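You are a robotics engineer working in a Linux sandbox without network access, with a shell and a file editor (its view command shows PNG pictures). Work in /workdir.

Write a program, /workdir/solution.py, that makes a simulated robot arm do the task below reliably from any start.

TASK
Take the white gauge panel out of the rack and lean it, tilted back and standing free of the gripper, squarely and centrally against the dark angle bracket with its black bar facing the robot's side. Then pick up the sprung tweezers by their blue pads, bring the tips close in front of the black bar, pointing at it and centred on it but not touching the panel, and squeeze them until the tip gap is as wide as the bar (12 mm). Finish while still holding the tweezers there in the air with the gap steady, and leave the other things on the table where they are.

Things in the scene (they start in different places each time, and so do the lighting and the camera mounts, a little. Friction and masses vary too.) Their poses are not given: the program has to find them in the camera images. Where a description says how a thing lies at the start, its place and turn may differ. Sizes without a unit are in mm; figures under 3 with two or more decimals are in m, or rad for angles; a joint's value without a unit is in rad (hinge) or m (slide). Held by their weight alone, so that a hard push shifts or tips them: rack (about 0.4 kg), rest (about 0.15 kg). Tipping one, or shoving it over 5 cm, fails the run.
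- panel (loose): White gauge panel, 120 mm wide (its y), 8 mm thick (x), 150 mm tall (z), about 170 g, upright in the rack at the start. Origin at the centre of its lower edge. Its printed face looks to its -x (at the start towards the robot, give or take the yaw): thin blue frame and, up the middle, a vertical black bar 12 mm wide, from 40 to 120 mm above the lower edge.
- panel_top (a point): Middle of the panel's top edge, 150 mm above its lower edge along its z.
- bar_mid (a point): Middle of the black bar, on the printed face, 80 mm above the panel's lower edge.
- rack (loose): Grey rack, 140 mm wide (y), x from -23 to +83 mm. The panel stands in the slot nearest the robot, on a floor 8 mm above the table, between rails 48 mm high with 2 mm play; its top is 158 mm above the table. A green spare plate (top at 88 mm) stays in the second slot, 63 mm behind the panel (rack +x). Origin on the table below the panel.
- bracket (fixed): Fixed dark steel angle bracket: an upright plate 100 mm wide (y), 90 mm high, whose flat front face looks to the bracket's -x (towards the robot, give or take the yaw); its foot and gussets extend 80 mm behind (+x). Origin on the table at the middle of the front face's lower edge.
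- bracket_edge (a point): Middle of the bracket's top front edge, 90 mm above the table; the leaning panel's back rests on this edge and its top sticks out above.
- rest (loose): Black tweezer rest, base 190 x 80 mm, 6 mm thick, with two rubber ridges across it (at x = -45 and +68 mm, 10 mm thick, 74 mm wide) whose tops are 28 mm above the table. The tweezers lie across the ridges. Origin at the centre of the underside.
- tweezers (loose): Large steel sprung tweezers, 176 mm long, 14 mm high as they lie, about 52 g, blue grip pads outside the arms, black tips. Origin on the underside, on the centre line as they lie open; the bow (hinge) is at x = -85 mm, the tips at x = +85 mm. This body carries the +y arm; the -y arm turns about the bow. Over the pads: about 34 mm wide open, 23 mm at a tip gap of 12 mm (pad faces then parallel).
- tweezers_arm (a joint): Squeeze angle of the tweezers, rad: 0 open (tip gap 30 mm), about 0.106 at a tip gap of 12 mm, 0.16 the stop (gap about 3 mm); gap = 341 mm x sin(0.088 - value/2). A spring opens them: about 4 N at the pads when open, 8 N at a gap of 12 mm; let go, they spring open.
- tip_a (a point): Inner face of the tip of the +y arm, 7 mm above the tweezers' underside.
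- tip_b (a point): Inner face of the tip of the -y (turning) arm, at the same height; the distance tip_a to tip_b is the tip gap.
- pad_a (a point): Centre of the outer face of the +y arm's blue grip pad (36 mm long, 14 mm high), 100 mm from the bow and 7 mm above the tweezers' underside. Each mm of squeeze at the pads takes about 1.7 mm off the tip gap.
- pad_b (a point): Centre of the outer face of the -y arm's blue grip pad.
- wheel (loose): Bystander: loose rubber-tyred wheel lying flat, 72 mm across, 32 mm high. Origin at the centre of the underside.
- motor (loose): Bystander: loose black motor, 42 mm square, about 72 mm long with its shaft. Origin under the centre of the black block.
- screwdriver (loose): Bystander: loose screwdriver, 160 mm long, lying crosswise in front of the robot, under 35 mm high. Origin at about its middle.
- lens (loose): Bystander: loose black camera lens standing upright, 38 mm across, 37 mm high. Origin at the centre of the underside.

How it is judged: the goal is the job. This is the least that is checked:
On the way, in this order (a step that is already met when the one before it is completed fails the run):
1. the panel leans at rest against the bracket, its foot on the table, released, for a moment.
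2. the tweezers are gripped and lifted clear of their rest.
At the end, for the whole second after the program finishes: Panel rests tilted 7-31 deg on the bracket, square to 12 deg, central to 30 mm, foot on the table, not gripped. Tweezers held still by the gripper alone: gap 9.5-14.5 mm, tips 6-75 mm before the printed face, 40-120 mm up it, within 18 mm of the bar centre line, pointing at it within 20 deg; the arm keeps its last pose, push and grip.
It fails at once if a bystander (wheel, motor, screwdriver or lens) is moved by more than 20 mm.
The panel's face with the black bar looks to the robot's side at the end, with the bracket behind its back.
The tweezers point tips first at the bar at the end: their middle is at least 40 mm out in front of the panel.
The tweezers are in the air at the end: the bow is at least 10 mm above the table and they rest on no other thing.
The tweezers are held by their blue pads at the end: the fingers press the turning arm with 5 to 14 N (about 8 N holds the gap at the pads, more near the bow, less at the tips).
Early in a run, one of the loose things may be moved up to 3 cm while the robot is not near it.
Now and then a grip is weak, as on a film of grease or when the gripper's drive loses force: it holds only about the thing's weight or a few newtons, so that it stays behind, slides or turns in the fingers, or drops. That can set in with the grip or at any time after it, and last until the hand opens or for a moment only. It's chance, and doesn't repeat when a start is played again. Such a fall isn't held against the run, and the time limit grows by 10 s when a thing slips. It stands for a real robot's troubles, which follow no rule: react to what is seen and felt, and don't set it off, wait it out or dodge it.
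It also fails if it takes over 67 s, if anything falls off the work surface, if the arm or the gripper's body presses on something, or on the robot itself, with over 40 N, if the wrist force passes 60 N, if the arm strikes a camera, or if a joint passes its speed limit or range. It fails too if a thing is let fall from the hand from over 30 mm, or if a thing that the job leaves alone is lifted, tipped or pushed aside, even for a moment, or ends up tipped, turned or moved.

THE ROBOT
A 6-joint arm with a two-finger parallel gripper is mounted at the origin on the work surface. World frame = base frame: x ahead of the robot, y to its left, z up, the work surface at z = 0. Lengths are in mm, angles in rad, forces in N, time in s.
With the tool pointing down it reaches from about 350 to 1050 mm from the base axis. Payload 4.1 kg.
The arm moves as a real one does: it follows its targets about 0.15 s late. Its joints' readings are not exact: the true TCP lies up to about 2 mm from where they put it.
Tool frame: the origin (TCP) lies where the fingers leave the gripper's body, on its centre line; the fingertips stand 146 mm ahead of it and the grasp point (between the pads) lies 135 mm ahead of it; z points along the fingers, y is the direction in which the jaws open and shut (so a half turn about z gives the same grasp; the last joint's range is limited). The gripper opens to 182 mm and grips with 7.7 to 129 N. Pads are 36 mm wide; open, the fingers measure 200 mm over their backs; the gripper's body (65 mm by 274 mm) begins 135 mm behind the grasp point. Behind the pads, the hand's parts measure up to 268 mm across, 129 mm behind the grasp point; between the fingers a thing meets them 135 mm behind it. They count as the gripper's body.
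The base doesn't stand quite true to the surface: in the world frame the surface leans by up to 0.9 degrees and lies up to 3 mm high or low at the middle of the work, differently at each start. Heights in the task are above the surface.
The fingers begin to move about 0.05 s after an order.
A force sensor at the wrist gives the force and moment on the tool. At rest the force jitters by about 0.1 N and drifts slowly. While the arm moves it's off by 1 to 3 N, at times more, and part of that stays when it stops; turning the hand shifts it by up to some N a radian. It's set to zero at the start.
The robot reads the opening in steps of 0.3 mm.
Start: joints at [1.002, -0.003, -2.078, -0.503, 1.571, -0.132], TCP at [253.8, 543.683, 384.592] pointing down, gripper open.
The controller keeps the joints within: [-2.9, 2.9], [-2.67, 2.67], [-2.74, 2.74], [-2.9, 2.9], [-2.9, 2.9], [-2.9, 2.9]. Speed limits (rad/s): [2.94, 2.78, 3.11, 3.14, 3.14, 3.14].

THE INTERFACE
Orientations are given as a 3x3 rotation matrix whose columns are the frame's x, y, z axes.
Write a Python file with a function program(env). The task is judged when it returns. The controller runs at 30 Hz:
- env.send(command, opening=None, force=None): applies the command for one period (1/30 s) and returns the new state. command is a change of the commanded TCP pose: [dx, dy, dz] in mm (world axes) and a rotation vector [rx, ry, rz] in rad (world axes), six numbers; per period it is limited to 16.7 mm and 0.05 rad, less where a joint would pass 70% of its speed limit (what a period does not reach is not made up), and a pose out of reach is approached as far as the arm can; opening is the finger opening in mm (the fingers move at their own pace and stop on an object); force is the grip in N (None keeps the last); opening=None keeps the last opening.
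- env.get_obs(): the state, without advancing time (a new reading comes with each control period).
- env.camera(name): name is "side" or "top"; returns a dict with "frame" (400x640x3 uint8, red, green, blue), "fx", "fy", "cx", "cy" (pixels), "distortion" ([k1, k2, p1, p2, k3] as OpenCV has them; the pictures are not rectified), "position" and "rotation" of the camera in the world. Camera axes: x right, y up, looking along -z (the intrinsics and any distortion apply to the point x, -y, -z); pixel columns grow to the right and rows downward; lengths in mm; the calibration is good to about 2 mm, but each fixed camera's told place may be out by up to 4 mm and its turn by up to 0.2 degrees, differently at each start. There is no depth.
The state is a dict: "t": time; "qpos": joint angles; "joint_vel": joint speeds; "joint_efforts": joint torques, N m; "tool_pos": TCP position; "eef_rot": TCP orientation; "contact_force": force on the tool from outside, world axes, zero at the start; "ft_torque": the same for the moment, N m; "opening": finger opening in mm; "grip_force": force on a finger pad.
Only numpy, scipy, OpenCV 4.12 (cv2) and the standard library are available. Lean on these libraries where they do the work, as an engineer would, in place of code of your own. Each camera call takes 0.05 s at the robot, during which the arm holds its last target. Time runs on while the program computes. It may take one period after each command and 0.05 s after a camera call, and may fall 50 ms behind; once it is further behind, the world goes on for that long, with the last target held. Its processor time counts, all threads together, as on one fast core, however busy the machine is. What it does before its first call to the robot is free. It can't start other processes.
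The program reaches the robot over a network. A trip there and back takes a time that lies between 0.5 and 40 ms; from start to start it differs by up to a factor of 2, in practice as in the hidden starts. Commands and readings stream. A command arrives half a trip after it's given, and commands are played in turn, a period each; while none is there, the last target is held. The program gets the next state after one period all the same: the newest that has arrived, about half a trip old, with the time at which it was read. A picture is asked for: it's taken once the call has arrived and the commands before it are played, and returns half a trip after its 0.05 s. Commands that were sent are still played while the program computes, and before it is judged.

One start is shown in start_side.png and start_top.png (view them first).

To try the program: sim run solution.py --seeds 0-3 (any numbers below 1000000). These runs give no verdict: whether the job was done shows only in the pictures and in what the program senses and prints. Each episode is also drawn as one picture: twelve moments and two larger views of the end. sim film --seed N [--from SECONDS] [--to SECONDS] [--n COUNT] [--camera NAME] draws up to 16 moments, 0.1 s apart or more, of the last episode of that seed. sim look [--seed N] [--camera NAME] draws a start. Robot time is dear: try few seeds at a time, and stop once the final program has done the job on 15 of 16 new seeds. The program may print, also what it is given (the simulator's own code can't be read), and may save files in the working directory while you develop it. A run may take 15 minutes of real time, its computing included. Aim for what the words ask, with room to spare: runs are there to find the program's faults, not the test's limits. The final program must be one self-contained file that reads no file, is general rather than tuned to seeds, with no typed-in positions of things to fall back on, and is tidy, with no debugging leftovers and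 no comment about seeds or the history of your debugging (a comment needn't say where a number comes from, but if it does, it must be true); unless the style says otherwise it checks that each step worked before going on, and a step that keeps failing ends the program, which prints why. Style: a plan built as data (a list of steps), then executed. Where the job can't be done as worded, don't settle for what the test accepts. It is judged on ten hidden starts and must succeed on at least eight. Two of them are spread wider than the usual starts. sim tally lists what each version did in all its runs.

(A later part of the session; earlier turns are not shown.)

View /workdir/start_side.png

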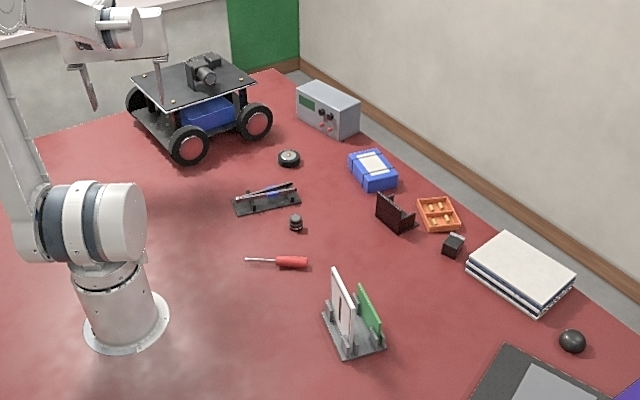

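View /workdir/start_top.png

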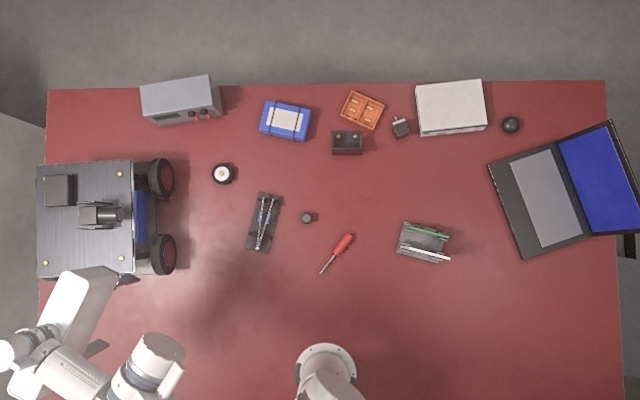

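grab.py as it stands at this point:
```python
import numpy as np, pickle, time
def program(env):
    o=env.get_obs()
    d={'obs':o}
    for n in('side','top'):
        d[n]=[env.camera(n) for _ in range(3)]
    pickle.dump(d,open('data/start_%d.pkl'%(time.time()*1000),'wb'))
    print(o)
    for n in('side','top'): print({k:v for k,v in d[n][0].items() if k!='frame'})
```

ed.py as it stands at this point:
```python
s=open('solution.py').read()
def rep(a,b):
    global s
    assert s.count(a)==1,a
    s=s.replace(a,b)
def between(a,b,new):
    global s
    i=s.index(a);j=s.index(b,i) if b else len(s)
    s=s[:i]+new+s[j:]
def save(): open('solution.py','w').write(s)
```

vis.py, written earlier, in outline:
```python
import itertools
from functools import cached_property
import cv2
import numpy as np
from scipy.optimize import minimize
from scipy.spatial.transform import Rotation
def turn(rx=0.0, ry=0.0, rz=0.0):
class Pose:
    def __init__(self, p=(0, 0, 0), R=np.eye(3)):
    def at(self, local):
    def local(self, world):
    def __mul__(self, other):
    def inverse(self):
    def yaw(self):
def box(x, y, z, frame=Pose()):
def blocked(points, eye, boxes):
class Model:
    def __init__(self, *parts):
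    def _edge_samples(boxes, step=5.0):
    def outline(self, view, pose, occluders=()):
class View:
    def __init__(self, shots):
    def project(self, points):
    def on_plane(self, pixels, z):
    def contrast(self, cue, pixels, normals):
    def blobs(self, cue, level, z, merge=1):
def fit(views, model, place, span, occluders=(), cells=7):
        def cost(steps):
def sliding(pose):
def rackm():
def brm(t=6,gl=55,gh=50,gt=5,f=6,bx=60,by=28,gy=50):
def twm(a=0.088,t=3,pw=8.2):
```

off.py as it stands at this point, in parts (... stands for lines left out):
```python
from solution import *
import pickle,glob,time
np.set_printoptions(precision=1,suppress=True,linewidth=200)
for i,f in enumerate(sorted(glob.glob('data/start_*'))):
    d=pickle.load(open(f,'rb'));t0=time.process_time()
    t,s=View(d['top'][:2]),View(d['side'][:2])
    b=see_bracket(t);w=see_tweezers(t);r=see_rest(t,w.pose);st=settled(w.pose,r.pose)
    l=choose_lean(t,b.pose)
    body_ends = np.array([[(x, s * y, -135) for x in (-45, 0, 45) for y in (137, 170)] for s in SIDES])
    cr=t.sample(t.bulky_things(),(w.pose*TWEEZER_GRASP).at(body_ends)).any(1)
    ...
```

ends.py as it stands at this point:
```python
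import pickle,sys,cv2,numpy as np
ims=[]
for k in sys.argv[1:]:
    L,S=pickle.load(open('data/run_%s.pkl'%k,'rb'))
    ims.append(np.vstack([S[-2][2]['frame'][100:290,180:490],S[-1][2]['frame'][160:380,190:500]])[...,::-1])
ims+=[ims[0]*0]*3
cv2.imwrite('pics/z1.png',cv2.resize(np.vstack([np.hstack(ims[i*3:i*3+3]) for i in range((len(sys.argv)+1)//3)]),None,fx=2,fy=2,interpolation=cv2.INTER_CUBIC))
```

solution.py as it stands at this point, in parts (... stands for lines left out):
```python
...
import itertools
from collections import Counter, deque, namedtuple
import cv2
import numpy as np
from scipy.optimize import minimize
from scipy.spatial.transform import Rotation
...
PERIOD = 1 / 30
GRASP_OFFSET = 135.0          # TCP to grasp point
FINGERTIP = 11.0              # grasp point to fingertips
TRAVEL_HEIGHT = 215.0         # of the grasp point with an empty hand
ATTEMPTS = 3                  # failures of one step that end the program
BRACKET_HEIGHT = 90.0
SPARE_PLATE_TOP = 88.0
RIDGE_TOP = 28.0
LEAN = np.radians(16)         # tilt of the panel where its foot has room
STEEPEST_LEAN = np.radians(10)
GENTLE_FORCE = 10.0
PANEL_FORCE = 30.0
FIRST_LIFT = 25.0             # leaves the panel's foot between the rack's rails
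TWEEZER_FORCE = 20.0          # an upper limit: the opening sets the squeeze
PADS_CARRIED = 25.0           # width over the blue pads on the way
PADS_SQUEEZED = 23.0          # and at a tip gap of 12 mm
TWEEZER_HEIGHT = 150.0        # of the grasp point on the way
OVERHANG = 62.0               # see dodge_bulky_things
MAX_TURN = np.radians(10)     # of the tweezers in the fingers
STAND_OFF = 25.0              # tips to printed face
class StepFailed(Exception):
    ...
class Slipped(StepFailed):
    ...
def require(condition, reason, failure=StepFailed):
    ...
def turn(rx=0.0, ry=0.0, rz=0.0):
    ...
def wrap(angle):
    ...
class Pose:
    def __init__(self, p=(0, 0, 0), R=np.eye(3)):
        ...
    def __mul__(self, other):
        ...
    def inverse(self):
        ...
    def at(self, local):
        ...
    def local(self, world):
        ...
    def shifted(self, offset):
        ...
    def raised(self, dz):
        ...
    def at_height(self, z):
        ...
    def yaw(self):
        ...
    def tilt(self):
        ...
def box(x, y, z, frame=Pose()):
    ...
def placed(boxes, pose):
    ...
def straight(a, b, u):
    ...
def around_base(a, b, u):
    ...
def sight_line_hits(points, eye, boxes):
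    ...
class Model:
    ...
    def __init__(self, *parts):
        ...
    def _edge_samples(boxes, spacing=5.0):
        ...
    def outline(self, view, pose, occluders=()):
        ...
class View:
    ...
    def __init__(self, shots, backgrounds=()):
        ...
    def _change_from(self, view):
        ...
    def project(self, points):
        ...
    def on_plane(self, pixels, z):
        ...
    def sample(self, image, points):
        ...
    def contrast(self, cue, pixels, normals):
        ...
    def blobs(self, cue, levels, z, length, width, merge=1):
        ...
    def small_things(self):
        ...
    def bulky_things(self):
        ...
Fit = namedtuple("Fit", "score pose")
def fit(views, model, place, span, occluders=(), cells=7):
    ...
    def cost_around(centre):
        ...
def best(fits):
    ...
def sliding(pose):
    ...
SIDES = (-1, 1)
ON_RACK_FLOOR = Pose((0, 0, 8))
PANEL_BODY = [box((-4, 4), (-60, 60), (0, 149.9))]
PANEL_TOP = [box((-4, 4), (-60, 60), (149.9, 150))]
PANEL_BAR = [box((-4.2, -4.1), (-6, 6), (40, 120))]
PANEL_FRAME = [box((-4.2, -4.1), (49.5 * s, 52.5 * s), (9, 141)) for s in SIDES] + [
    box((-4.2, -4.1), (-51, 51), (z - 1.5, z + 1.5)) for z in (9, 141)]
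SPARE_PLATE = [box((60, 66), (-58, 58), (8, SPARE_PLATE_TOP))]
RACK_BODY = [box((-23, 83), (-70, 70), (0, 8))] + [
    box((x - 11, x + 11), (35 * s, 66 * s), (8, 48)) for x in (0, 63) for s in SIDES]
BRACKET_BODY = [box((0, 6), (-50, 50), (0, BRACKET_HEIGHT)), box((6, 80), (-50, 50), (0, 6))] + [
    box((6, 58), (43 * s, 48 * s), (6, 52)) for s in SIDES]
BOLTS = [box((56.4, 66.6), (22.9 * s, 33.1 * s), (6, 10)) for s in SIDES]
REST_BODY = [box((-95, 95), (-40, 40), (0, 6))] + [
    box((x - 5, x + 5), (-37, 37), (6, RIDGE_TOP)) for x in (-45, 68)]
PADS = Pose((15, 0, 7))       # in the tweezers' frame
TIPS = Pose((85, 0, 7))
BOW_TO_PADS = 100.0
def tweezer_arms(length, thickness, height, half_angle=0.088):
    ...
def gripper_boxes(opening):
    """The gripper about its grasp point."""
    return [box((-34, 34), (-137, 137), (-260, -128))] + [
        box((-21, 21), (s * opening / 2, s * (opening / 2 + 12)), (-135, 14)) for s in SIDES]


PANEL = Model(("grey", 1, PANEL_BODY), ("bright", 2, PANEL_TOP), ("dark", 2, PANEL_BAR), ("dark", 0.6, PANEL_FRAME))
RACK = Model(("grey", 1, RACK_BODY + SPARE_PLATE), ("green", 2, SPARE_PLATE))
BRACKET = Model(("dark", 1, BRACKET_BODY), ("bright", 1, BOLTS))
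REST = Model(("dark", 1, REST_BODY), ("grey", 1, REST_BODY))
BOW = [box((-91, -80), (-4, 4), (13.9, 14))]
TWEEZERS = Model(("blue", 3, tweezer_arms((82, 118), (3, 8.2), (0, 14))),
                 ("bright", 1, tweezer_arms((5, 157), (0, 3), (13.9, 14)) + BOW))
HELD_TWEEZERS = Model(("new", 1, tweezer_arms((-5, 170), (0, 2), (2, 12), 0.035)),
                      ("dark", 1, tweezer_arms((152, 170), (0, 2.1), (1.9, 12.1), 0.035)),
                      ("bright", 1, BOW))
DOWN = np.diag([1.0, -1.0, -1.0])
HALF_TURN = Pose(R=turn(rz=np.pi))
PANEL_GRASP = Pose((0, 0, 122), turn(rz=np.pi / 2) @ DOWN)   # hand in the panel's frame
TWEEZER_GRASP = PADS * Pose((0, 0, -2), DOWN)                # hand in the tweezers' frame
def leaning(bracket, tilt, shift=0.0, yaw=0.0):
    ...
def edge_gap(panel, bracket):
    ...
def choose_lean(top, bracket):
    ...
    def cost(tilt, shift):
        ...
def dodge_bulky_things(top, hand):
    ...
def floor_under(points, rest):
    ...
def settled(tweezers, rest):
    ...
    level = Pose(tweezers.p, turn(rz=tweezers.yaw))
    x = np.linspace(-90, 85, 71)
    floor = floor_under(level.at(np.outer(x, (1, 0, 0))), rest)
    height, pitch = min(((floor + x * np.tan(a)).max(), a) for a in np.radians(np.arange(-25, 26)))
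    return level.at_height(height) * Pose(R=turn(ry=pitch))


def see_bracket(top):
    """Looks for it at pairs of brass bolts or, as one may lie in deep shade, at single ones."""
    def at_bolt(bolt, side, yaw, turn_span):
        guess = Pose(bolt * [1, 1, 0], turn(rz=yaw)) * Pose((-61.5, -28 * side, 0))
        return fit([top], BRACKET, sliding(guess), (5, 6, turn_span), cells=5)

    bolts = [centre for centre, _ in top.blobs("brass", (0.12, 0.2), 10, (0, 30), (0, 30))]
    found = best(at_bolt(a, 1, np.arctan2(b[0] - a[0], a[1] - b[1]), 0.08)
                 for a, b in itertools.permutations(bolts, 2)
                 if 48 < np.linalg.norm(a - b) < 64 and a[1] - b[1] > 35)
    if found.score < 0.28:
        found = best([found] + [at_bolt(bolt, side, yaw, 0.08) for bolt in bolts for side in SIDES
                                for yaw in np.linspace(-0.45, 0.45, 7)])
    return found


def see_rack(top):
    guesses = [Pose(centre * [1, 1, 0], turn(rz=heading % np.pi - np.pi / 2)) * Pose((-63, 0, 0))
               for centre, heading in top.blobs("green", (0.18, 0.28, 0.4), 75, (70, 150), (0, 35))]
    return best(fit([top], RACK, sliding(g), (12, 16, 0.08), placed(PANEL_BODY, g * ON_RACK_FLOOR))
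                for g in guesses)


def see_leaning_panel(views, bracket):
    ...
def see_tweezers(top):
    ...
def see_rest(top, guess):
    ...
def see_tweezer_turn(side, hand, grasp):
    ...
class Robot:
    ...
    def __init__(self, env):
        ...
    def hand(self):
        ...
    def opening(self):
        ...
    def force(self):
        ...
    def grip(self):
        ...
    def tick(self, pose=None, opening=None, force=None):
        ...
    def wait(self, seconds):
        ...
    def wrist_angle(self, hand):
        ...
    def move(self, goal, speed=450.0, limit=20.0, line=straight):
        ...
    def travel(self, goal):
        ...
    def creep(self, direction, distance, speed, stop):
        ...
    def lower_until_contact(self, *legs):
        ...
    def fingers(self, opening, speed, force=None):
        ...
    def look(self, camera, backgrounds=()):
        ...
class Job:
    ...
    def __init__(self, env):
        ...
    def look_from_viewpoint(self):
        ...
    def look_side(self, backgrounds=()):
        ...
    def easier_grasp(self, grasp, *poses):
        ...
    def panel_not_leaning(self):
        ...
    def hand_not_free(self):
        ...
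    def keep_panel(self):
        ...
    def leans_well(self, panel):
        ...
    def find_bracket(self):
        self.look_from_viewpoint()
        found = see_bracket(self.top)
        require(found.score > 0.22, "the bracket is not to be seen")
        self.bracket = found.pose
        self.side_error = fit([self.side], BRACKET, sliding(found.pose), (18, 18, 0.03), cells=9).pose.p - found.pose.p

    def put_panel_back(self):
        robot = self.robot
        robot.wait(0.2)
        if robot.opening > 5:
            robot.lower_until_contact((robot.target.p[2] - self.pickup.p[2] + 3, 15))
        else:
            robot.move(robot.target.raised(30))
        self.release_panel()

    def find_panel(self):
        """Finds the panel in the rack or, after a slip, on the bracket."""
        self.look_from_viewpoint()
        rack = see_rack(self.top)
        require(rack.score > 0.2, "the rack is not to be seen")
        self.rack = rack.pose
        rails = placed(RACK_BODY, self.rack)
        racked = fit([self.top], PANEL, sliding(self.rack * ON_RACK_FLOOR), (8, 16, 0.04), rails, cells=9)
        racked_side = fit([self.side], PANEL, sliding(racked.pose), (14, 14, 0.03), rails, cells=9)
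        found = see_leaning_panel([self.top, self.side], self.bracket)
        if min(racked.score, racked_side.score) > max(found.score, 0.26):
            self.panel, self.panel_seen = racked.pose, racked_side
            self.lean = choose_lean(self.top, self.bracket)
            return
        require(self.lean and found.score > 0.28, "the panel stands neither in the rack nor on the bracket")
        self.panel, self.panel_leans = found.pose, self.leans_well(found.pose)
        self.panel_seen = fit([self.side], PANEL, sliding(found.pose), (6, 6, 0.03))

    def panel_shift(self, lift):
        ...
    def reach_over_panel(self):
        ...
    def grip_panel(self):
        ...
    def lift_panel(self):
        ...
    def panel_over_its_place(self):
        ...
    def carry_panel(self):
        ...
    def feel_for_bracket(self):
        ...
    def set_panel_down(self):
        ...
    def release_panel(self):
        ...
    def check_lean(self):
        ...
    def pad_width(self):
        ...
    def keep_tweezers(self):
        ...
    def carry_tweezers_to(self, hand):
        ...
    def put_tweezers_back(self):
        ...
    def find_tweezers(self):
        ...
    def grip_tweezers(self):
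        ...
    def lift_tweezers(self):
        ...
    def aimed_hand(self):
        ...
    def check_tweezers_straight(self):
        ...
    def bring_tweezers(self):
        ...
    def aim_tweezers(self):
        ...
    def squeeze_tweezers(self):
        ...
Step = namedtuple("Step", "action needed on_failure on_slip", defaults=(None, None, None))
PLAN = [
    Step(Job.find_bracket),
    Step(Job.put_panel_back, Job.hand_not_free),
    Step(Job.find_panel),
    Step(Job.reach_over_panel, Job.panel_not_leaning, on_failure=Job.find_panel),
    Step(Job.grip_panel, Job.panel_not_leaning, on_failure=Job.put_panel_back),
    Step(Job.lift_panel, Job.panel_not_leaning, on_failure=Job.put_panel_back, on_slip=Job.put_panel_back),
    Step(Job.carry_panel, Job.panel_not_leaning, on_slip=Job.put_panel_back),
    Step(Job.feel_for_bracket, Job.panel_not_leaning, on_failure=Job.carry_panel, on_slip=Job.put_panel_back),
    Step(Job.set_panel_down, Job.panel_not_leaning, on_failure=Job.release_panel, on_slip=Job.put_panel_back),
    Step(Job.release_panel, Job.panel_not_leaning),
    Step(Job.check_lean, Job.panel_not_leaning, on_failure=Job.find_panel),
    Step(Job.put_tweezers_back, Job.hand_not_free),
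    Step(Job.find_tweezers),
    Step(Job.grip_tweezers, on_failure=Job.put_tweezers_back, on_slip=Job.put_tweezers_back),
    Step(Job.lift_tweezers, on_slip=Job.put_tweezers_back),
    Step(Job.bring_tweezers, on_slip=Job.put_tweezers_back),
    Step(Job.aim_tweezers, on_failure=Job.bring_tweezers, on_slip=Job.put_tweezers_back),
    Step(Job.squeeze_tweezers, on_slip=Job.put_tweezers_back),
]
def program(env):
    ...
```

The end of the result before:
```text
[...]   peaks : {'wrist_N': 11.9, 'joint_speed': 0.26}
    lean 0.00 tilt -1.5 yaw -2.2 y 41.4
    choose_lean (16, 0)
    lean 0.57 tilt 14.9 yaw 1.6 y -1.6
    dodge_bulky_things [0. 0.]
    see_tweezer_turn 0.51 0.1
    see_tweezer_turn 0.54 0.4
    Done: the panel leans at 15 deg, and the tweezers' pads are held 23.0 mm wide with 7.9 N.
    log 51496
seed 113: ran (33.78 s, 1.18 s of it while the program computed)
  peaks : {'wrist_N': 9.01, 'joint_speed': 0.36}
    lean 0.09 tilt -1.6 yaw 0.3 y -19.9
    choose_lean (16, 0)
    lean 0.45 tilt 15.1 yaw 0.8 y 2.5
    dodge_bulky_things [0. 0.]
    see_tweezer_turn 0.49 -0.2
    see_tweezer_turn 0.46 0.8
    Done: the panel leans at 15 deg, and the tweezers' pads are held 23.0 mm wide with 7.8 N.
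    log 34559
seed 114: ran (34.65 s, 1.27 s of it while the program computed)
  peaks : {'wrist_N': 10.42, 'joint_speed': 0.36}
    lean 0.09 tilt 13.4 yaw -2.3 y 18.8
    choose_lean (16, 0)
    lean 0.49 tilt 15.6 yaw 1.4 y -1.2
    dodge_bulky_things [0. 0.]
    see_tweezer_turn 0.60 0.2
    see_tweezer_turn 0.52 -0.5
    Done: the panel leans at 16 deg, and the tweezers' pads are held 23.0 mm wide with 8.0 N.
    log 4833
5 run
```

```bash
cd /workdir; mkdir -p old; mv data/start_* old/; sed -i 's/range(3)/range(2)/' grab.py; sim run grab.py --seeds 200-239 | tail -1
cat > off.py <<'E'
from solution import *
import pickle,glob,time
np.set_printoptions(precision=0,suppress=True,linewidth=200)
for i,f in enumerate(sorted(glob.glob('data/start_*'))):
    d=pickle.load(open(f,'rb'));t,s=View(d['top']),View(d['side'])
    b=see_bracket(t);bs=fit([s], BRACKET, sliding(b.pose), (18, 18, 0.03), cells=9);err=bs.pose.p-b.pose.p;s.eye-=err
    R=see_rack(t);rails=placed(RACK_BODY,R.pose)
    p=fit([t],PANEL,sliding(R.pose*ON_RACK_FLOOR),(8,16,.04),rails,cells=9);ps=fit([s],PANEL,sliding(p.pose),(14,14,.03),rails,cells=9)
    w=see_tweezers(t);r=see_rest(t,w.pose);st=settled(w.pose,r.pose);l=choose_lean(t,b.pose)
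    print(i,np.array([x.score for x in(b,bs,R,p,ps,w,r)])*100,'err',err[:2],(ps.pose.p-p.pose.p)[:2],'|',*[np.r_[x.pose.p[:2],np.degrees(x.pose.yaw)] for x in(b,p,w)],r.pose.local(w.pose.p)[:2],round(st.p[2]),round(np.degrees(l[0])),l[1],np.array(dodge_bulky_things(t,w.pose*TWEEZER_GRASP))*[1,57])
E
OMP_NUM_THREADS=1 python3 off.py
```

```bash
cd /workdir; mk(){ cat solution.py dbg.py inj_drop.py > $1; echo "$2" >> $1; cat rec.py >> $1; }
mk dC.py "
_g=Job.grip_tweezers
def grip_tweezers(self):
    global TWEEZER_GRASP
    G=TWEEZER_GRASP
    if not hasattr(self,'once'):
        self.once=1;TWEEZER_GRASP=PADS*Pose((0,0,3),turn(ry=.35))*Pose(R=DOWN);_g(self);TWEEZER_GRASP=G;self.grasp=G
        self.robot.move(self.robot.target.raised(70));self.pickup=self.tweezers*G;self.robot.move(self.pickup.raised(100))
    else:_g(self)
PLAN=[s._replace(action=grip_tweezers) if s.action is _g else s for s in PLAN]"
mk dA.py "_inject(Job.carry_panel,48,4)"
(sim run dC.py --seeds 110 >oC & sim run dA.py --seeds 7 >oA & wait); cat oC oA | grep -v -e printed -e drawn
```

```text
40 run
0 [38. 57. 38. 59. 43. 35. 36.] err [4. 5.] [-2. -3.] | [623. -13.   9.] [ 440. -243.    8.] [491. 313.  -8.] [-7. -1.] 28 16 0 [0. 0.]
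1 [45. 58. 57. 39. 44. 40. 42.] err [ 9. 11.] [-3. -1.] | [696.  49.  -6.] [ 574. -151.  -13.] [369. 379.   9.] [-9. -0.] 28 16 0 [17.  0.]
2 [45. 53. 37. 52. 41. 46. 43.] err [ 4. -0.] [-2. -2.] | [712.  54.  -0.] [ 456. -185.    3.] [394. 308. -15.] [-8. -4.] 28 16 0 [0. 0.]
3 [35. 60. 34. 55. 46. 44. 43.] err [4. 0.] [ 1. -1.] | [558.  53.  -9.] [ 388. -336.  -11.] [434. 374.  23.] [-3. -6.] 28 16 0 [14.  0.]
4 [39. 59. 55. 45. 48. 41. 39.] err [-0.  4.] [-2. -3.] | [663.  -6. -10.] [ 552. -308.  -12.] [530.  95. -13.] [-1. -4.] 28 16 0 [0. 0.]
5 [35. 58. 53. 44. 48. 49. 42.] err [-0. -0.] [-0. -2.] | [629.  98.   3.] [ 554. -250.  -13.] [545. 280.  25.] [-2. -4.] 28 10 0 [0. 0.]
6 [30. 54. 41. 58. 50. 45. 37.] err [0. 7.] [2. 1.] | [625.  -2.   5.] [ 461. -326.    3.] [494. 346.  13.] [-4.  3.] 28 16 0 [0. 0.]
7 [46. 57. 46. 38. 43. 43. 35.] err [ 3. -2.] [-2. -3.] | [700. 161.  10.] [ 575. -234.   -8.] [462. 231.  -2.] [3. 0.] 28 16 0 [0. 0.]
8 [33. 60. 53. 46. 47. 44. 36.] err [2. 7.] [4. 2.] | [660.  53.  10.] [ 507. -299.  -20.] [499. 326.  -4.] [ 2. -5.] 28 16 0 [0. 0.]
9 [42. 60. 40. 42. 46. 40. 43.] err [10.  1.] [-3.  0.] | [ 665. -150.    9.] [ 493. -239.    2.] [394. 329.   6.] [ 0. -4.] 28 16 0 [0. 0.]
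10 [39. 50. 45. 39. 51. 45. 38.] err [-3. 10.] [4. 4.] | [716.   1.  10.] [ 567. -225.    5.] [422. 254. -27.] [ 2. -1.] 28 16 0 [0. 0.]
11 [46. 51. 46. 46. 47. 43. 42.] err [ 4. -0.] [-0.  2.] | [684. -19.  -8.] [ 501. -170.    6.] [588. 177. -11.] [0. 5.] 28 16 0 [0. 0.]
12 [30. 51. 42. 54. 48. 48. 32.] err [ 0. -5.] [0. 5.] | [650.  31.  10.] [ 488. -242.   11.] [518. 219.   5.] [-3.  4.] 28 16 0 [0. 0.]
13 [29. 45. 47. 42. 50. 42. 34.] err [ -6. -10.] [5. 5.] | [627. -80.   6.] [ 540. -247.   -4.] [549. 179.  17.] [-2. -2.] 28 16 0 [0. 0.]
14 [31. 17. 46. 54. 21. 40. 36.] err [-18. -15.] [8. 6.] | [ 505. -264.   14.] [ 495. -244.   14.] [466. 229.  24.] [ 5. -6.] 28 10 0 [0. 0.]
15 [38. 40. 43. 53. 49. 44. 35.] err [7. 7.] [-3.  4.] | [579.  -5. -10.] [ 488. -177.   16.] [538. 309.  -1.] [-7. -4.] 28 10 0 [0. 0.]
16 [36. 61. 34. 53. 47. 43. 43.] err [-1. -6.] [1. 4.] | [557. -33.   3.] [ 479. -356.    6.] [515. 227.  -6.] [1. 3.] 28 16 0 [0. 0.]
17 [44. 54. 51. 43. 47. 48. 36.] err [ 1. -1.] [ 1. -3.] | [709. -90.   0.] [ 534. -145.    4.] [502. 214.  14.] [-5. -1.] 28 16 0 [0. 0.]
18 [46. 52. 50. 38. 50. 44. 32.] err [-1. 11.] [-0. -0.] | [620.  65.   2.] [ 577. -253.    5.] [431. 370. -17.] [-7.  3.] 28 16 0 [13.  0.]
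19 [33. 59. 33. 56. 50. 48. 37.] err [ 1. -9.] [-1.  2.] | [628. -61. -12.] [ 459. -219.   20.] [452. 189.  -9.] [-6. -6.] 28 16 0 [0. 0.]
20 [38. 59. 24. 54. 45. 46. 38.] err [ -6. -14.] [-2.  0.] | [ 629. -104.   -6.] [ 483. -375.   17.] [498. 188.  31.] [ 0. -5.] 28 16 0 [0. 0.]
21 [42. 51. 41. 55. 49. 38. 29.] err [ 2. -3.] [ 1. -1.] | [665. -35.  10.] [ 462. -223.    7.] [540. 221.  -3.] [-6. -6.] 28 16 0 [0. 0.]
22 [30. 55. 44. 57. 50. 40. 33.] err [-0.  1.] [-1.  1.] | [526.  18.  -6.] [ 353. -308.   15.] [445. 243.  -2.] [ 3. -3.] 28 15 0 [0. 0.]
23 [38. 41. 55. 40. 47. 34. 23.] err [ 1. -5.] [-2.  2.] | [706. -62.   7.] [ 575. -236.   -8.] [513. 307. -23.] [3. 2.] 28 16 0 [0. 0.]
24 [38. 46. 46. 47. 48. 41. 38.] err [-1. -1.] [2. 2.] | [570.  78.  -9.] [ 428. -327.  -11.] [436. 277.  -6.] [4. 5.] 28 10 0 [0. 0.]
25 [33. 56. 44. 47. 46. 38. 35.] err [-6. -4.] [1. 3.] | [624.  15.  12.] [ 421. -332.  -15.] [543. 316. -22.] [4. 5.] 28 16 0 [0. 0.]
26 [28. 53. 45. 58. 49. 42. 38.] err [-5. -3.] [ 1. 14.] | [636. -52.  -1.] [ 459. -150.   13.] [515. 118.  -2.] [2. 2.] 28 16 0 [0. 0.]
27 [32. 45. 43. 42. 50. 43. 34.] err [ -6. -11.] [3. 4.] | [ 639. -129.    9.] [ 571. -292.   -6.] [489. 163. -16.] [-2. -1.] 28 16 0 [0. 0.]
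28 [33. 59. 53. 39. 49. 45. 38.] err [-3. -0.] [-0. -3.] | [668.  44.  -1.] [ 556. -243.   -9.] [497. 264.  -7.] [2. 0.] 28 16 0 [0. 0.]
29 [41. 56. 52. 41. 45. 43. 35.] err [ 1. -4.] [-4. -1.] | [690. 103.  -7.] [ 572. -201.   -8.] [420. 341.  -8.] [ 4. -5.] 28 16 0 [0. 0.]
30 [29. 62. 43. 56. 50. 37. 32.] err [-6. -2.] [3. 6.] | [630.  56.   5.] [ 453. -312.   -4.] [404. 288.  -7.] [-3.  4.] 28 16 0 [0. 0.]
31 [39. 52. 42. 60. 49. 45. 43.] err [ -8. -12.] [-0.  5.] | [546.  24. -12.] [ 417. -217.   20.] [506. 283.  27.] [-5. -5.] 28 15 0 [0. 0.]
32 [44. 62. 44. 45. 50. 43. 40.] err [ 7. -9.] [1. 7.] | [598.  26.   4.] [ 466. -148.   -9.] [457. 270.  16.] [-5.  2.] 28 10 -8 [0. 0.]
33 [35. 63. 38. 61. 40. 44. 35.] err [ 5. -1.] [-6. -8.] | [560.  15.   8.] [ 388. -339.   -2.] [426. 341.  12.] [-2.  5.] 28 16 0 [0. 0.]
34 [36. 59. 39. 51. 46. 41. 38.] err [-4. -4.] [-2. -1.] | [574. -94.   9.] [ 444. -207.   -8.] [404. 304.  22.] [-9.  5.] 28 16 0 [0. 0.]
35 [36. 48. 53. 40. 45. 42. 33.] err [-7.  1.] [2. 1.] | [694. 132.   5.] [ 491. -231.  -16.] [552. 280.  12.] [-4.  6.] 28 16 0 [0. 0.]
36 [31. 54. 51. 40. 43. 42. 40.] err [ 7. 14.] [ -6. -11.] | [661.  61.   1.] [ 564. -284.    9.] [381. 311.  -1.] [-8.  1.] 28 16 0 [0. 0.]
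37 [33. 59. 37. 58. 55. 41. 40.] err [-4. -3.] [ 0. -1.] | [607.  18.  -9.] [ 507. -362.   12.] [452. 324.  -8.] [-1. -2.] 28 16 0 [0. 0.]
38 [41. 49. 44. 61. 47. 44. 35.] err [7. 7.] [-4. -5.] | [652. -13.  -3.] [ 373. -308.    4.] [446. 286.  10.] [1. 3.] 28 16 0 [0. 0.]
39 [34. 60. 36. 52. 51. 46. 42.] err [2. 9.] [ 1. -2.] | [667.  31.  -8.] [ 432. -317.   -4.] [499. 130. -12.] [3. 1.] 28 16 0 [0. 0.]
```

```text
seed 110: ran (47.15 s, 1.82 s of it while the program computed)
  peaks (forces smoothed over 0.04 s; joint_speed as a share of its limit): {'wrist_N': 12.23, 'joint_speed': 0.4}
    lean 0.13 tilt 0.1 yaw 0.4 y 27.6
    choose_lean (16, 0)
    lean 0.50 tilt 16.4 yaw 0.0 y 0.5
    dodge_bulky_things [0. 0.]
    see_tweezer_turn 0.37 -18.1
    29.4 s, bring_tweezers: the tweezers have turned in the fingers
    see_tweezer_turn 0.35 -18.5
    dodge_bulky_things [0. 0.]
    see_tweezer_turn 0.42 -1.3
    see_tweezer_turn 0.45 -1.2
    Done: the panel leans at 16 deg, and the tweezers' pads are held 23.0 mm wide with 8.3 N.
    log 53306
1 run
seed 7: ran (47.5 s, 1.48 s of it while the program computed)
  peaks (forces smoothed over 0.04 s; joint_speed as a share of its limit): {'wrist_N': 8.37, 'joint_speed': 0.34}
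    lean 0.05 tilt 13.3 yaw -2.7 y -27.9
    choose_lean (16, 0)
    inject 10.5583 [627. -49. 235.]
    10.9 s, carry_panel: the panel slipped out of the fingers
    lean 0.48 tilt 21.1 yaw 0.5 y -24.8
    lean 0.48 tilt 15.4 yaw -0.0 y 0.3
    dodge_bulky_things [0. 0.]
    see_tweezer_turn 0.57 0.4
    see_tweezer_turn 0.52 0.4
    Done: the panel leans at 15 deg, and the tweezers' pads are held 23.0 mm wide with 8.1 N.
    log 78174
1 run
```

```bash
cd /workdir; python3 - <<'E'
from ed import rep,between,save
between('def see_bracket','def see_rack','''def see_bracket(top, side):
    """The bracket as each camera places it, or None.

    It is sought at pairs of brass bolts and then, as one bolt may lie in deep shade, at single ones.
    """
    bolts = [centre for centre, _ in top.blobs("brass", (0.12, 0.2), 10, (0, 30), (0, 30))]
    pairs = [(a, 1, np.arctan2(b[0] - a[0], a[1] - b[1])) for a, b in itertools.permutations(bolts, 2)
             if 48 < np.linalg.norm(a - b) < 64 and a[1] - b[1] > 35]
    singles = itertools.product(bolts, SIDES, np.linspace(-0.45, 0.45, 7))
    for leads, least_score in ((pairs, 0.7), (singles, 0.55)):
        guesses = [Pose(bolt * [1, 1, 0], turn(rz=yaw)) * Pose((-61.5, -28 * s, 0)) for bolt, s, yaw in leads]
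        fits = sorted((fit([top], BRACKET, sliding(g), (5, 6, 0.08), cells=5) for g in guesses), key=lambda f: -f.score)
        both = [(f, fit([side], BRACKET, sliding(f.pose), (18, 18, 0.03), cells=9)) for f in fits[:12] if f.score > 0.17]
        for above, aside in sorted(both, key=lambda pair: -pair[0].score - pair[1].score):
            if above.score + aside.score > least_score:
                return above.pose, aside.pose
    return None


''')
between('        found = see_bracket(self.top)','    def put_panel_back','''        found = see_bracket(self.top, self.side)
        require(found, "the bracket is not to be seen")
        self.bracket, from_side = found
        self.side_error = from_side.p - self.bracket.p

''')
rep("rack.score > 0.2","rack.score > 0.15")
save()
E
cat > off2.py <<'E'
from solution import *
from vis import draw
import pickle,glob,time
np.set_printoptions(precision=0,suppress=True,linewidth=200)
ims=[]
for i,f in enumerate(sorted(glob.glob('data/start_*'))+sorted(glob.glob('old/start_*'))):
    d=pickle.load(open(f,'rb'));t,s=View(d['top'][:2]),View(d['side'][:2]);t0=time.process_time()
    b,bs=see_bracket(t,s);dt=time.process_time()-t0
    print(i,b.p[:2],round(np.degrees(b.yaw)),(bs.p-b.p)[:2],'%.1f'%dt,end=' | ' if i%3<2 else '\n')
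    l=choose_lean(t,b)
    if l[0]<LEAN-.01 or i in(14,20):
        X,Y=np.meshgrid(np.arange(100,-100,-.5),np.arange(115,-115,-.5),indexing='ij');P=b.at(np.dstack([X,Y,X*0+8]))
        im=cv2.remap(t.rgb,t.project(P).astype(np.float32),None,cv2.INTER_CUBIC).clip(0,255).astype(np.uint8)[...,::-1].copy()
        cv2.drawContours(im,cv2.findContours(np.uint8(t.sample(t.small_things(),P)>.5),cv2.RETR_LIST,1)[0],-1,(0,255,0))
        toe=-leaning(Pose(),l[0]).at((-4,0,0))[0]
        cv2.rectangle(im,(int(110-2*l[1]),200),(int(350-2*l[1]),int(200+2*toe)),(0,255,255));cv2.putText(im,'%d %.0f %d'%(i,np.degrees(l[0]),l[1]),(5,20),0,.6,(0,255,255),2);ims.append(im)
ims+=[ims[0]*0]*4
cv2.imwrite('pics/z1.png',np.vstack([np.hstack(ims[k*4:k*4+4]) for k in range((len(ims)-1)//4)]))
E
OMP_NUM_THREADS=1 python3 off2.py
```

View /workdir/pics/z1.png

```text
0 [623. -13.] 9 [4. 5.] 0.1 | 1 [696.  49.] -6 [ 9. 11.] 0.1 | 2 [712.  54.] 0 [ 5. -0.] 0.1
3 [558.  53.] -9 [4. 0.] 0.1 | 4 [663.  -6.] -10 [-0.  4.] 0.1 | 5 [629.  98.] 3 [-0. -0.] 0.1
6 [625.  -2.] 5 [0. 7.] 0.1 | 7 [700. 161.] 10 [ 3. -2.] 0.2 | 8 [660.  53.] 10 [2. 7.] 0.1
9 [ 665. -150.] 9 [10.  1.] 3.2 | 10 [716.   1.] 10 [-3. 10.] 0.1 | 11 [684. -19.] -8 [ 4. -0.] 0.1
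12 [650.  30.] 10 [ 0. -5.] 0.1 | 13 [627. -80.] 6 [ -6. -10.] 0.2 | 14 [641.  61.] -3 [1. 8.] 7.0
15 [579.  -5.] -10 [7. 7.] 0.2 | 16 [557. -33.] 3 [-1. -6.] 0.2 | 17 [709. -90.] 0 [ 1. -1.] 0.1
18 [620.  65.] 2 [-1. 11.] 0.1 | 19 [628. -61.] -12 [ 1. -9.] 0.2 | 20 [ 629. -104.] -6 [ -6. -14.] 0.2
21 [665. -35.] 10 [ 1. -3.] 0.1 | 22 [525.  17.] -6 [0. 1.] 0.1 | 23 [706. -62.] 7 [ 1. -4.] 0.1
24 [570.  78.] -9 [-1. -2.] 0.2 | 25 [624.  15.] 12 [-6. -3.] 0.2 | 26 [635. -51.] -2 [-4. -5.] 0.3
27 [ 639. -128.] 8 [ -6. -10.] 0.1 | 28 [668.  44.] -1 [-3.  0.] 0.1 | 29 [690. 103.] -7 [ 1. -3.] 0.1
30 [630.  56.] 5 [-6. -2.] 0.1 | 31 [546.  24.] -12 [ -8. -12.] 0.1 | 32 [598.  26.] 4 [ 7. -9.] 0.1
33 [561.  14.] 8 [ 5. -0.] 0.2 | 34 [574. -94.] 9 [-4. -4.] 0.1 | 35 [694. 132.] 5 [-7.  2.] 0.1
36 [666.  71.] -4 [2. 6.] 0.1 | 37 [607.  18.] -9 [-4. -3.] 0.1 | 38 [652. -13.] -3 [7. 7.] 0.1
39 [667.  31.] -8 [ 2. 10.] 0.2 | 40 [ 646. -158.] 2 [  1. -17.] 0.1 | 41 [545.  37.] -10 [-5.  3.] 0.2
42 [623.  20.] -6 [ 1. 10.] 0.1 | 43 [700.  16.] -6 [3. 2.] 0.1 | 44 [ 677. -119.] 0 [-1. -5.] 0.1
45 [643. 100.] -1 [-1.  3.] 0.1 | 46 [596.  38.] 7 [6. 4.] 0.1 | 47 [689.  23.] -5 [-2.  8.] 0.1
48 [609. -86.] -5 [-4. -7.] 0.2 | 49 [621. -30.] -10 [-11.   1.] 0.3 | 50 [594. 167.] -2 [-0. 11.] 0.1
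51 [599. -86.] 1 [7. 2.] 0.2 | 52 [703.  43.] -1 [-6.  2.] 0.1 | 53 [648. 135.] 8 [-10.  -4.] 0.1
54 [645.  33.] -12 [-2. -8.] 0.1 | 55 [526.  66.] 6 [ -3. -12.] 0.2 |
```

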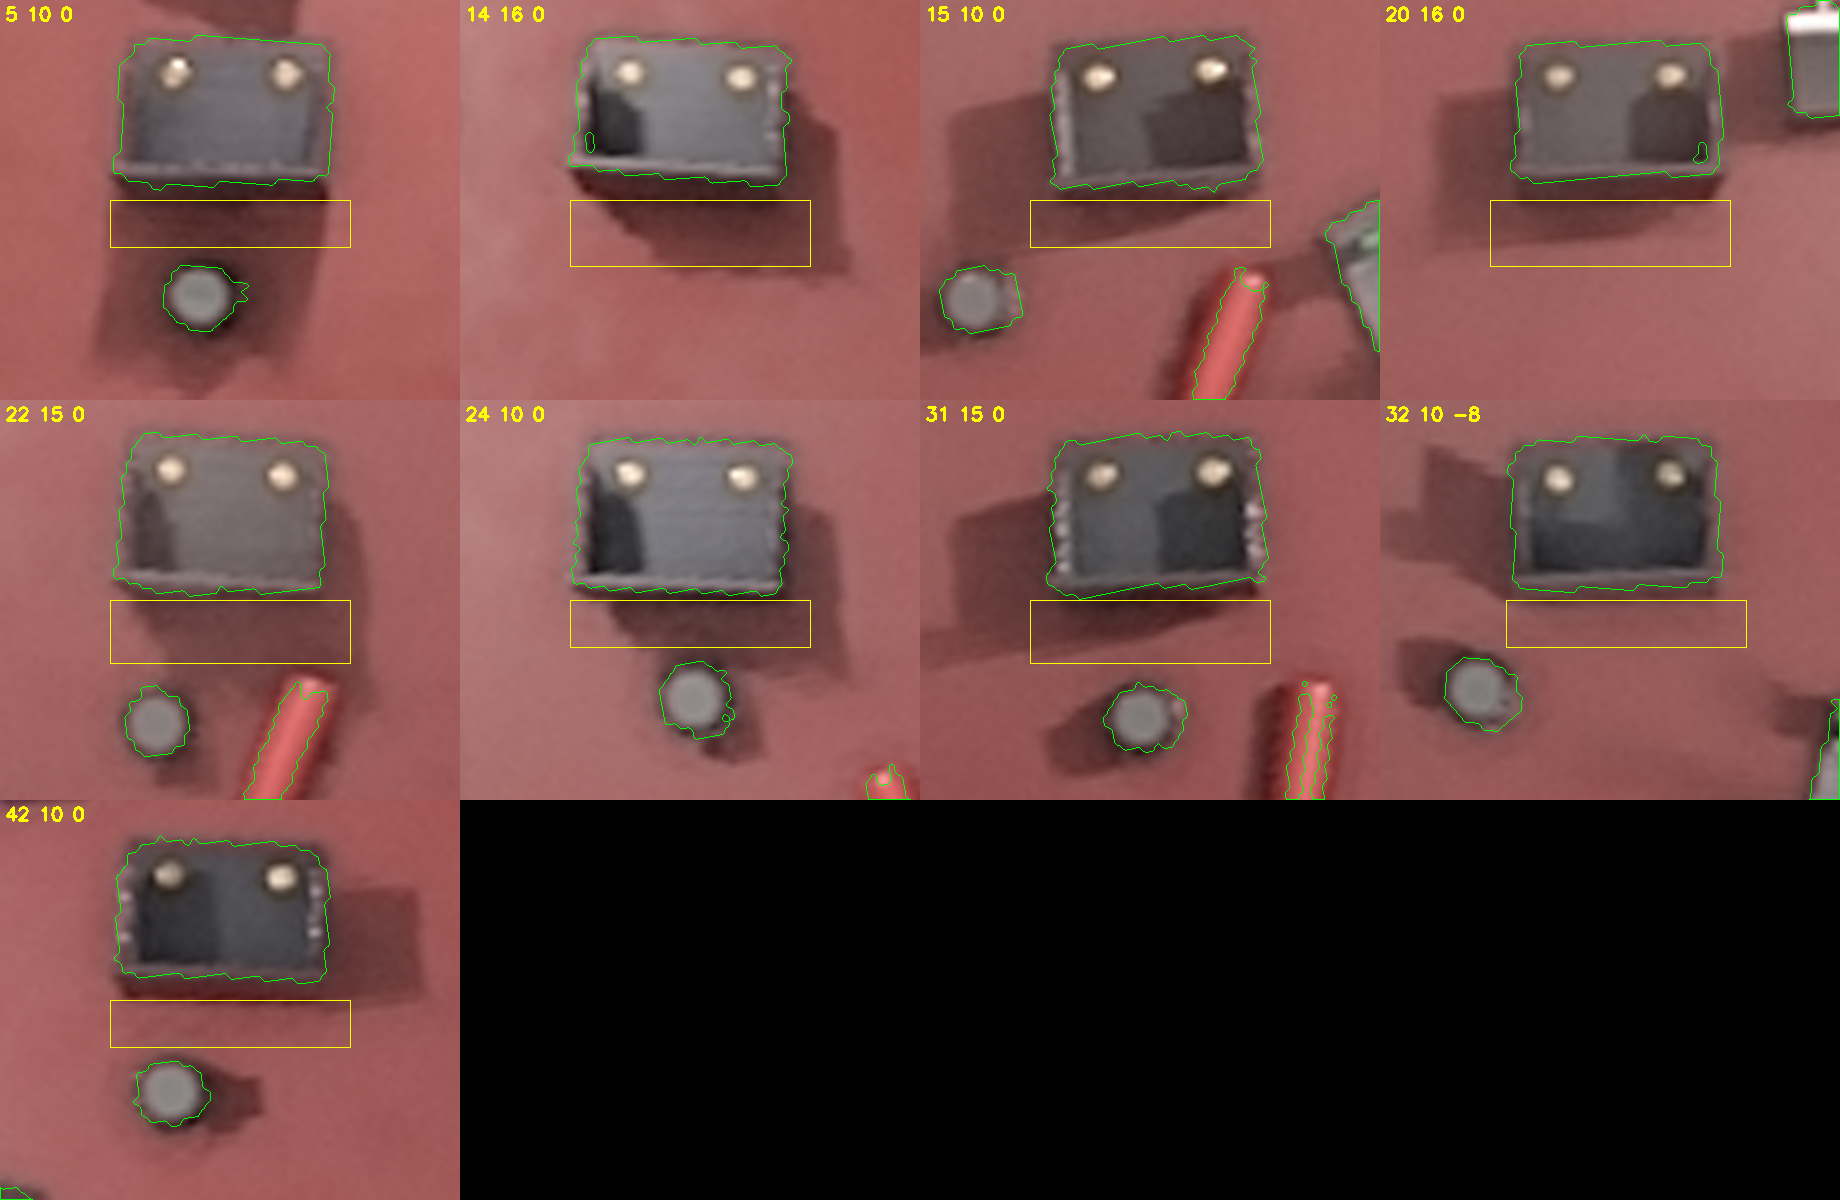

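```bash
cd /workdir; cat > br2.py <<'E'
from solution import *
import pickle,glob,time
np.set_printoptions(precision=1,suppress=True,linewidth=200)
C=[]
for i,f in enumerate(sorted(glob.glob('data/start_*'))+sorted(glob.glob('old/start_*'))):
    d=pickle.load(open(f,'rb'));t,s=View(d['top'][:2]),View(d['side'][:2]);b,bs=see_bracket(t,s)
    bs=fit([s],BRACKET,sliding(bs),(5,5,.1)).pose
    C.append((t,b,bs))
    bolts = [c for c,_ in t.blobs("brass", (0.12, 0.2), 10, (0, 30), (0, 30))]
    if i in(9,14): print(len(bolts),[b.local(c)[:2] for c in bolts if np.linalg.norm(c-b.p)<120])
TOPS=[box((0,6),(-50,50),(89.9,90)),box((6,80),(-50,50),(5.9,6))]+[box((6,58),(43*s,48*s),(51.9,52)) for s in SIDES]
HULL=[box((0,6),(-50,50),(89.9,90)),box((6,80),(-50,50),(0,6)),box((6,12),(-48,48),(6,89))]+BRACKET_BODY[2:]
for name,M in(('old',BRACKET),('bolt3',Model(('dark',1,BRACKET_BODY),('bright',3,BOLTS))),('grey',Model(('grey',1,BRACKET_BODY),('bright',3,BOLTS))),('g+d',Model(('grey',1,BRACKET_BODY),('dark',.5,BRACKET_BODY),('bright',4,BOLTS))),('tops',Model(('grey',1,TOPS),('bright',3,BOLTS))),('hull',Model(('grey',1,HULL),('bright',3,BOLTS)))):
    F=[fit([t],M,sliding(b),(6,8,.1)) for t,b,bs in C]
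    dy=np.degrees([f.pose.yaw-c[2].yaw for f,c in zip(F,C)]);sc=np.array([f.score for f in F]);dp=np.array([c[1].local(f.pose.p)[:2] for f,c in zip(F,C)])
    print(name,'score %.2f min %.2f'%(sc.mean(),sc.min()),'dyaw %.1f sd %.1f max %.1f'%(dy.mean(),dy.std(),abs(dy).max()),dp.mean(0),dp.std(0))
E
OMP_NUM_THREADS=1 python3 br2.py
```

```text
36 [array([61.5, 27.3]), array([61.5, 27.1]), array([-112.2,   -8.2])]
78 [array([62.9, 29.9]), array([ 60.7, -26.1]), array([63. , 29.6]), array([ 60.3, -25.9])]
old score 0.38 min 0.24 dyaw 0.6 sd 1.9 max 5.7 [ 0.  -0.2] [0.2 1.1]
bolt3 score 0.43 min 0.29 dyaw 0.6 sd 1.8 max 5.7 [ 0.2 -0. ] [0.5 1.6]
grey score 0.41 min 0.28 dyaw 0.1 sd 1.9 max 6.8 [2.  0.5] [1.4 4.4]
g+d score 0.40 min 0.30 dyaw 0.5 sd 1.3 max 4.3 [1.5 0.1] [1.3 3.5]
tops score 0.47 min 0.33 dyaw 0.5 sd 1.0 max 3.1 [-0.1  0.1] [1.2 4.1]
hull score 0.50 min 0.38 dyaw 0.5 sd 1.0 max 2.8 [0.2 0.1] [1.2 3.9]
```

```bash
cd /workdir; python3 - <<'E'
from ed import rep,between,save
rep('''BRACKET = Model(("dark", 1, BRACKET_BODY), ("bright", 1, BOLTS))
''','''BRACKET_FROM_SIDE = Model(("dark", 1, BRACKET_BODY), ("bright", 1, BOLTS))
BRACKET_FROM_TOP = Model(("grey", 1, BRACKET_GREY), ("bright", 3, BOLTS))
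''')
rep('''BOLTS = [''','''BRACKET_GREY = BRACKET_BODY[1:] + [   # without the front face, which mirrors the table
    box((0, 6), (-50, 50), (89.9, BRACKET_HEIGHT)), box((6, 12), (-48, 48), (6, 89))]
BOLTS = [''')
between('''    bolts = [centre for centre, _ in top.blobs("brass"''','''    pairs =''','''    ring = 14 * np.array([(np.cos(a), np.sin(a), 0) for a in np.arange(8) * np.pi / 4])
    bolts = []
    for centre, _ in top.blobs("brass", (0.12, 0.2), 10, (0, 30), (0, 30)):
        light = top.sample(top.cues["bright"], np.vstack([centre, centre + ring]))
        if light[0] > np.median(light[1:]) + 0.2 and all(np.linalg.norm(centre - b) > 4 for b in bolts):
            bolts.append(centre)
''')
between('''        fits = sorted((fit([top], BRACKET''','''        for above''','''        fits = [fit([top], BRACKET_FROM_TOP, sliding(g), (5, 7, 0.08), cells=5) for g in guesses]
        both = [(f, fit([side], BRACKET_FROM_SIDE, sliding(f.pose), (18, 18, 0.03), cells=9))
                for f in sorted(fits, key=lambda f: -f.score)[:8] if f.score > 0.2]
''')
rep("((pairs, 0.7), (singles, 0.55))","((pairs, 0.7), (singles, 0.6))")
save()
E
OMP_NUM_THREADS=1 python3 off2.py; awk 'length>120{print FILENAME": "FNR": "length}' solution.py
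```

View /workdir/pics/z1.png

```text
0 [622.  -9.] 7 [5. 2.] 0.5 | 1 [695.  45.] -5 [10. 15.] 0.0 | 2 [712.  50.] 2 [5. 4.] 0.0
3 [554.  55.] -9 [ 8. -2.] 0.0 | 4 [663.  -3.] -11 [-0.  1.] 0.0 | 5 [631.  98.] 3 [-2.  1.] 0.0
6 [625.   3.] 2 [0. 3.] 0.0 | 7 [700. 160.] 11 [ 3. -2.] 0.0 | 8 [659.  52.] 12 [3. 8.] 0.0
9 [ 665. -152.] 10 [10.  4.] 0.5 | 10 [716.   2.] 8 [-2.  9.] 0.0 | 11 [683. -22.] -6 [5. 0.] 0.0
12 [651.  25.] 12 [-1. -1.] 0.0 | 13 [625. -82.] 7 [-5. -9.] 0.0 | 14 [643.  66.] -6 [1. 4.] 0.0
15 [579. -13.] -6 [ 8. 13.] 0.0 | 16 [557. -37.] 5 [-0. -1.] 0.0 | 17 [709. -84.] -1 [ 0. -7.] 0.0
18 [620.  70.] 0 [-0.  6.] 0.0 | 19 [627. -64.] -11 [ 2. -6.] 0.0 | 20 [ 630. -108.] -6 [ -7. -11.] 0.0
21 [665. -32.] 9 [ 2. -6.] 0.0 | 22 [528.  22.] -9 [-2. -4.] 0.0 | 23 [707. -67.] 9 [0. 0.] 0.0
24 [570.  82.] -11 [-1. -6.] 0.0 | 25 [625.  18.] 9 [-8. -7.] 0.0 | 26 [637. -57.] 1 [-6.  3.] 0.0
27 [ 638. -131.] 10 [-5. -8.] 0.0 | 28 [669.  49.] -3 [-5. -4.] 0.0 | 29 [692. 108.] -11 [-1. -6.] 0.0
30 [633.  53.] 9 [-9.  0.] 0.0 | 31 [546.  17.] -10 [-8. -5.] 0.0 | 32 [598.  21.] 6 [ 7. -5.] 0.0
33 [560.  18.] 7 [ 5. -4.] 0.0 | 34 [574. -96.] 9 [-3. -1.] 0.0 | 35 [696. 138.] 2 [-9. -3.] 0.0
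36 [665.  72.] -3 [3. 4.] 0.0 | 37 [609.  23.] -11 [-7. -8.] 0.0 | 38 [653.  -8.] -4 [5. 4.] 0.0
39 [669.  36.] -11 [1. 6.] 0.0 | 40 [ 646. -160.] 2 [  1. -13.] 0.0 | 41 [544.  41.] -12 [-4. -2.] 0.0
42 [624.  24.] -8 [0. 5.] 0.0 | 43 [701.  17.] -6 [2. 1.] 0.0 | 44 [ 679. -121.] 0 [-2. -2.] 0.0
45 [643.  99.] 0 [-0.  4.] 0.0 | 46 [597.  35.] 10 [6. 7.] 0.0 | 47 [688.  24.] -5 [-1.  5.] 0.0
48 [609. -88.] -5 [-4. -5.] 0.7 | 49 [622. -29.] -10 [-11.   1.] 0.0 | 50 [594. 171.] -4 [-0.  8.] 0.0
51 [598. -84.] 0 [6. 1.] 0.0 | 52 [703.  36.] 2 [-6.  8.] 0.0 | 53 [647. 138.] 7 [-9. -7.] 0.0
54 [644.  29.] -9 [-1. -5.] 0.0 | 55 [527.  60.] 8 [-4. -6.] 0.0 |
```

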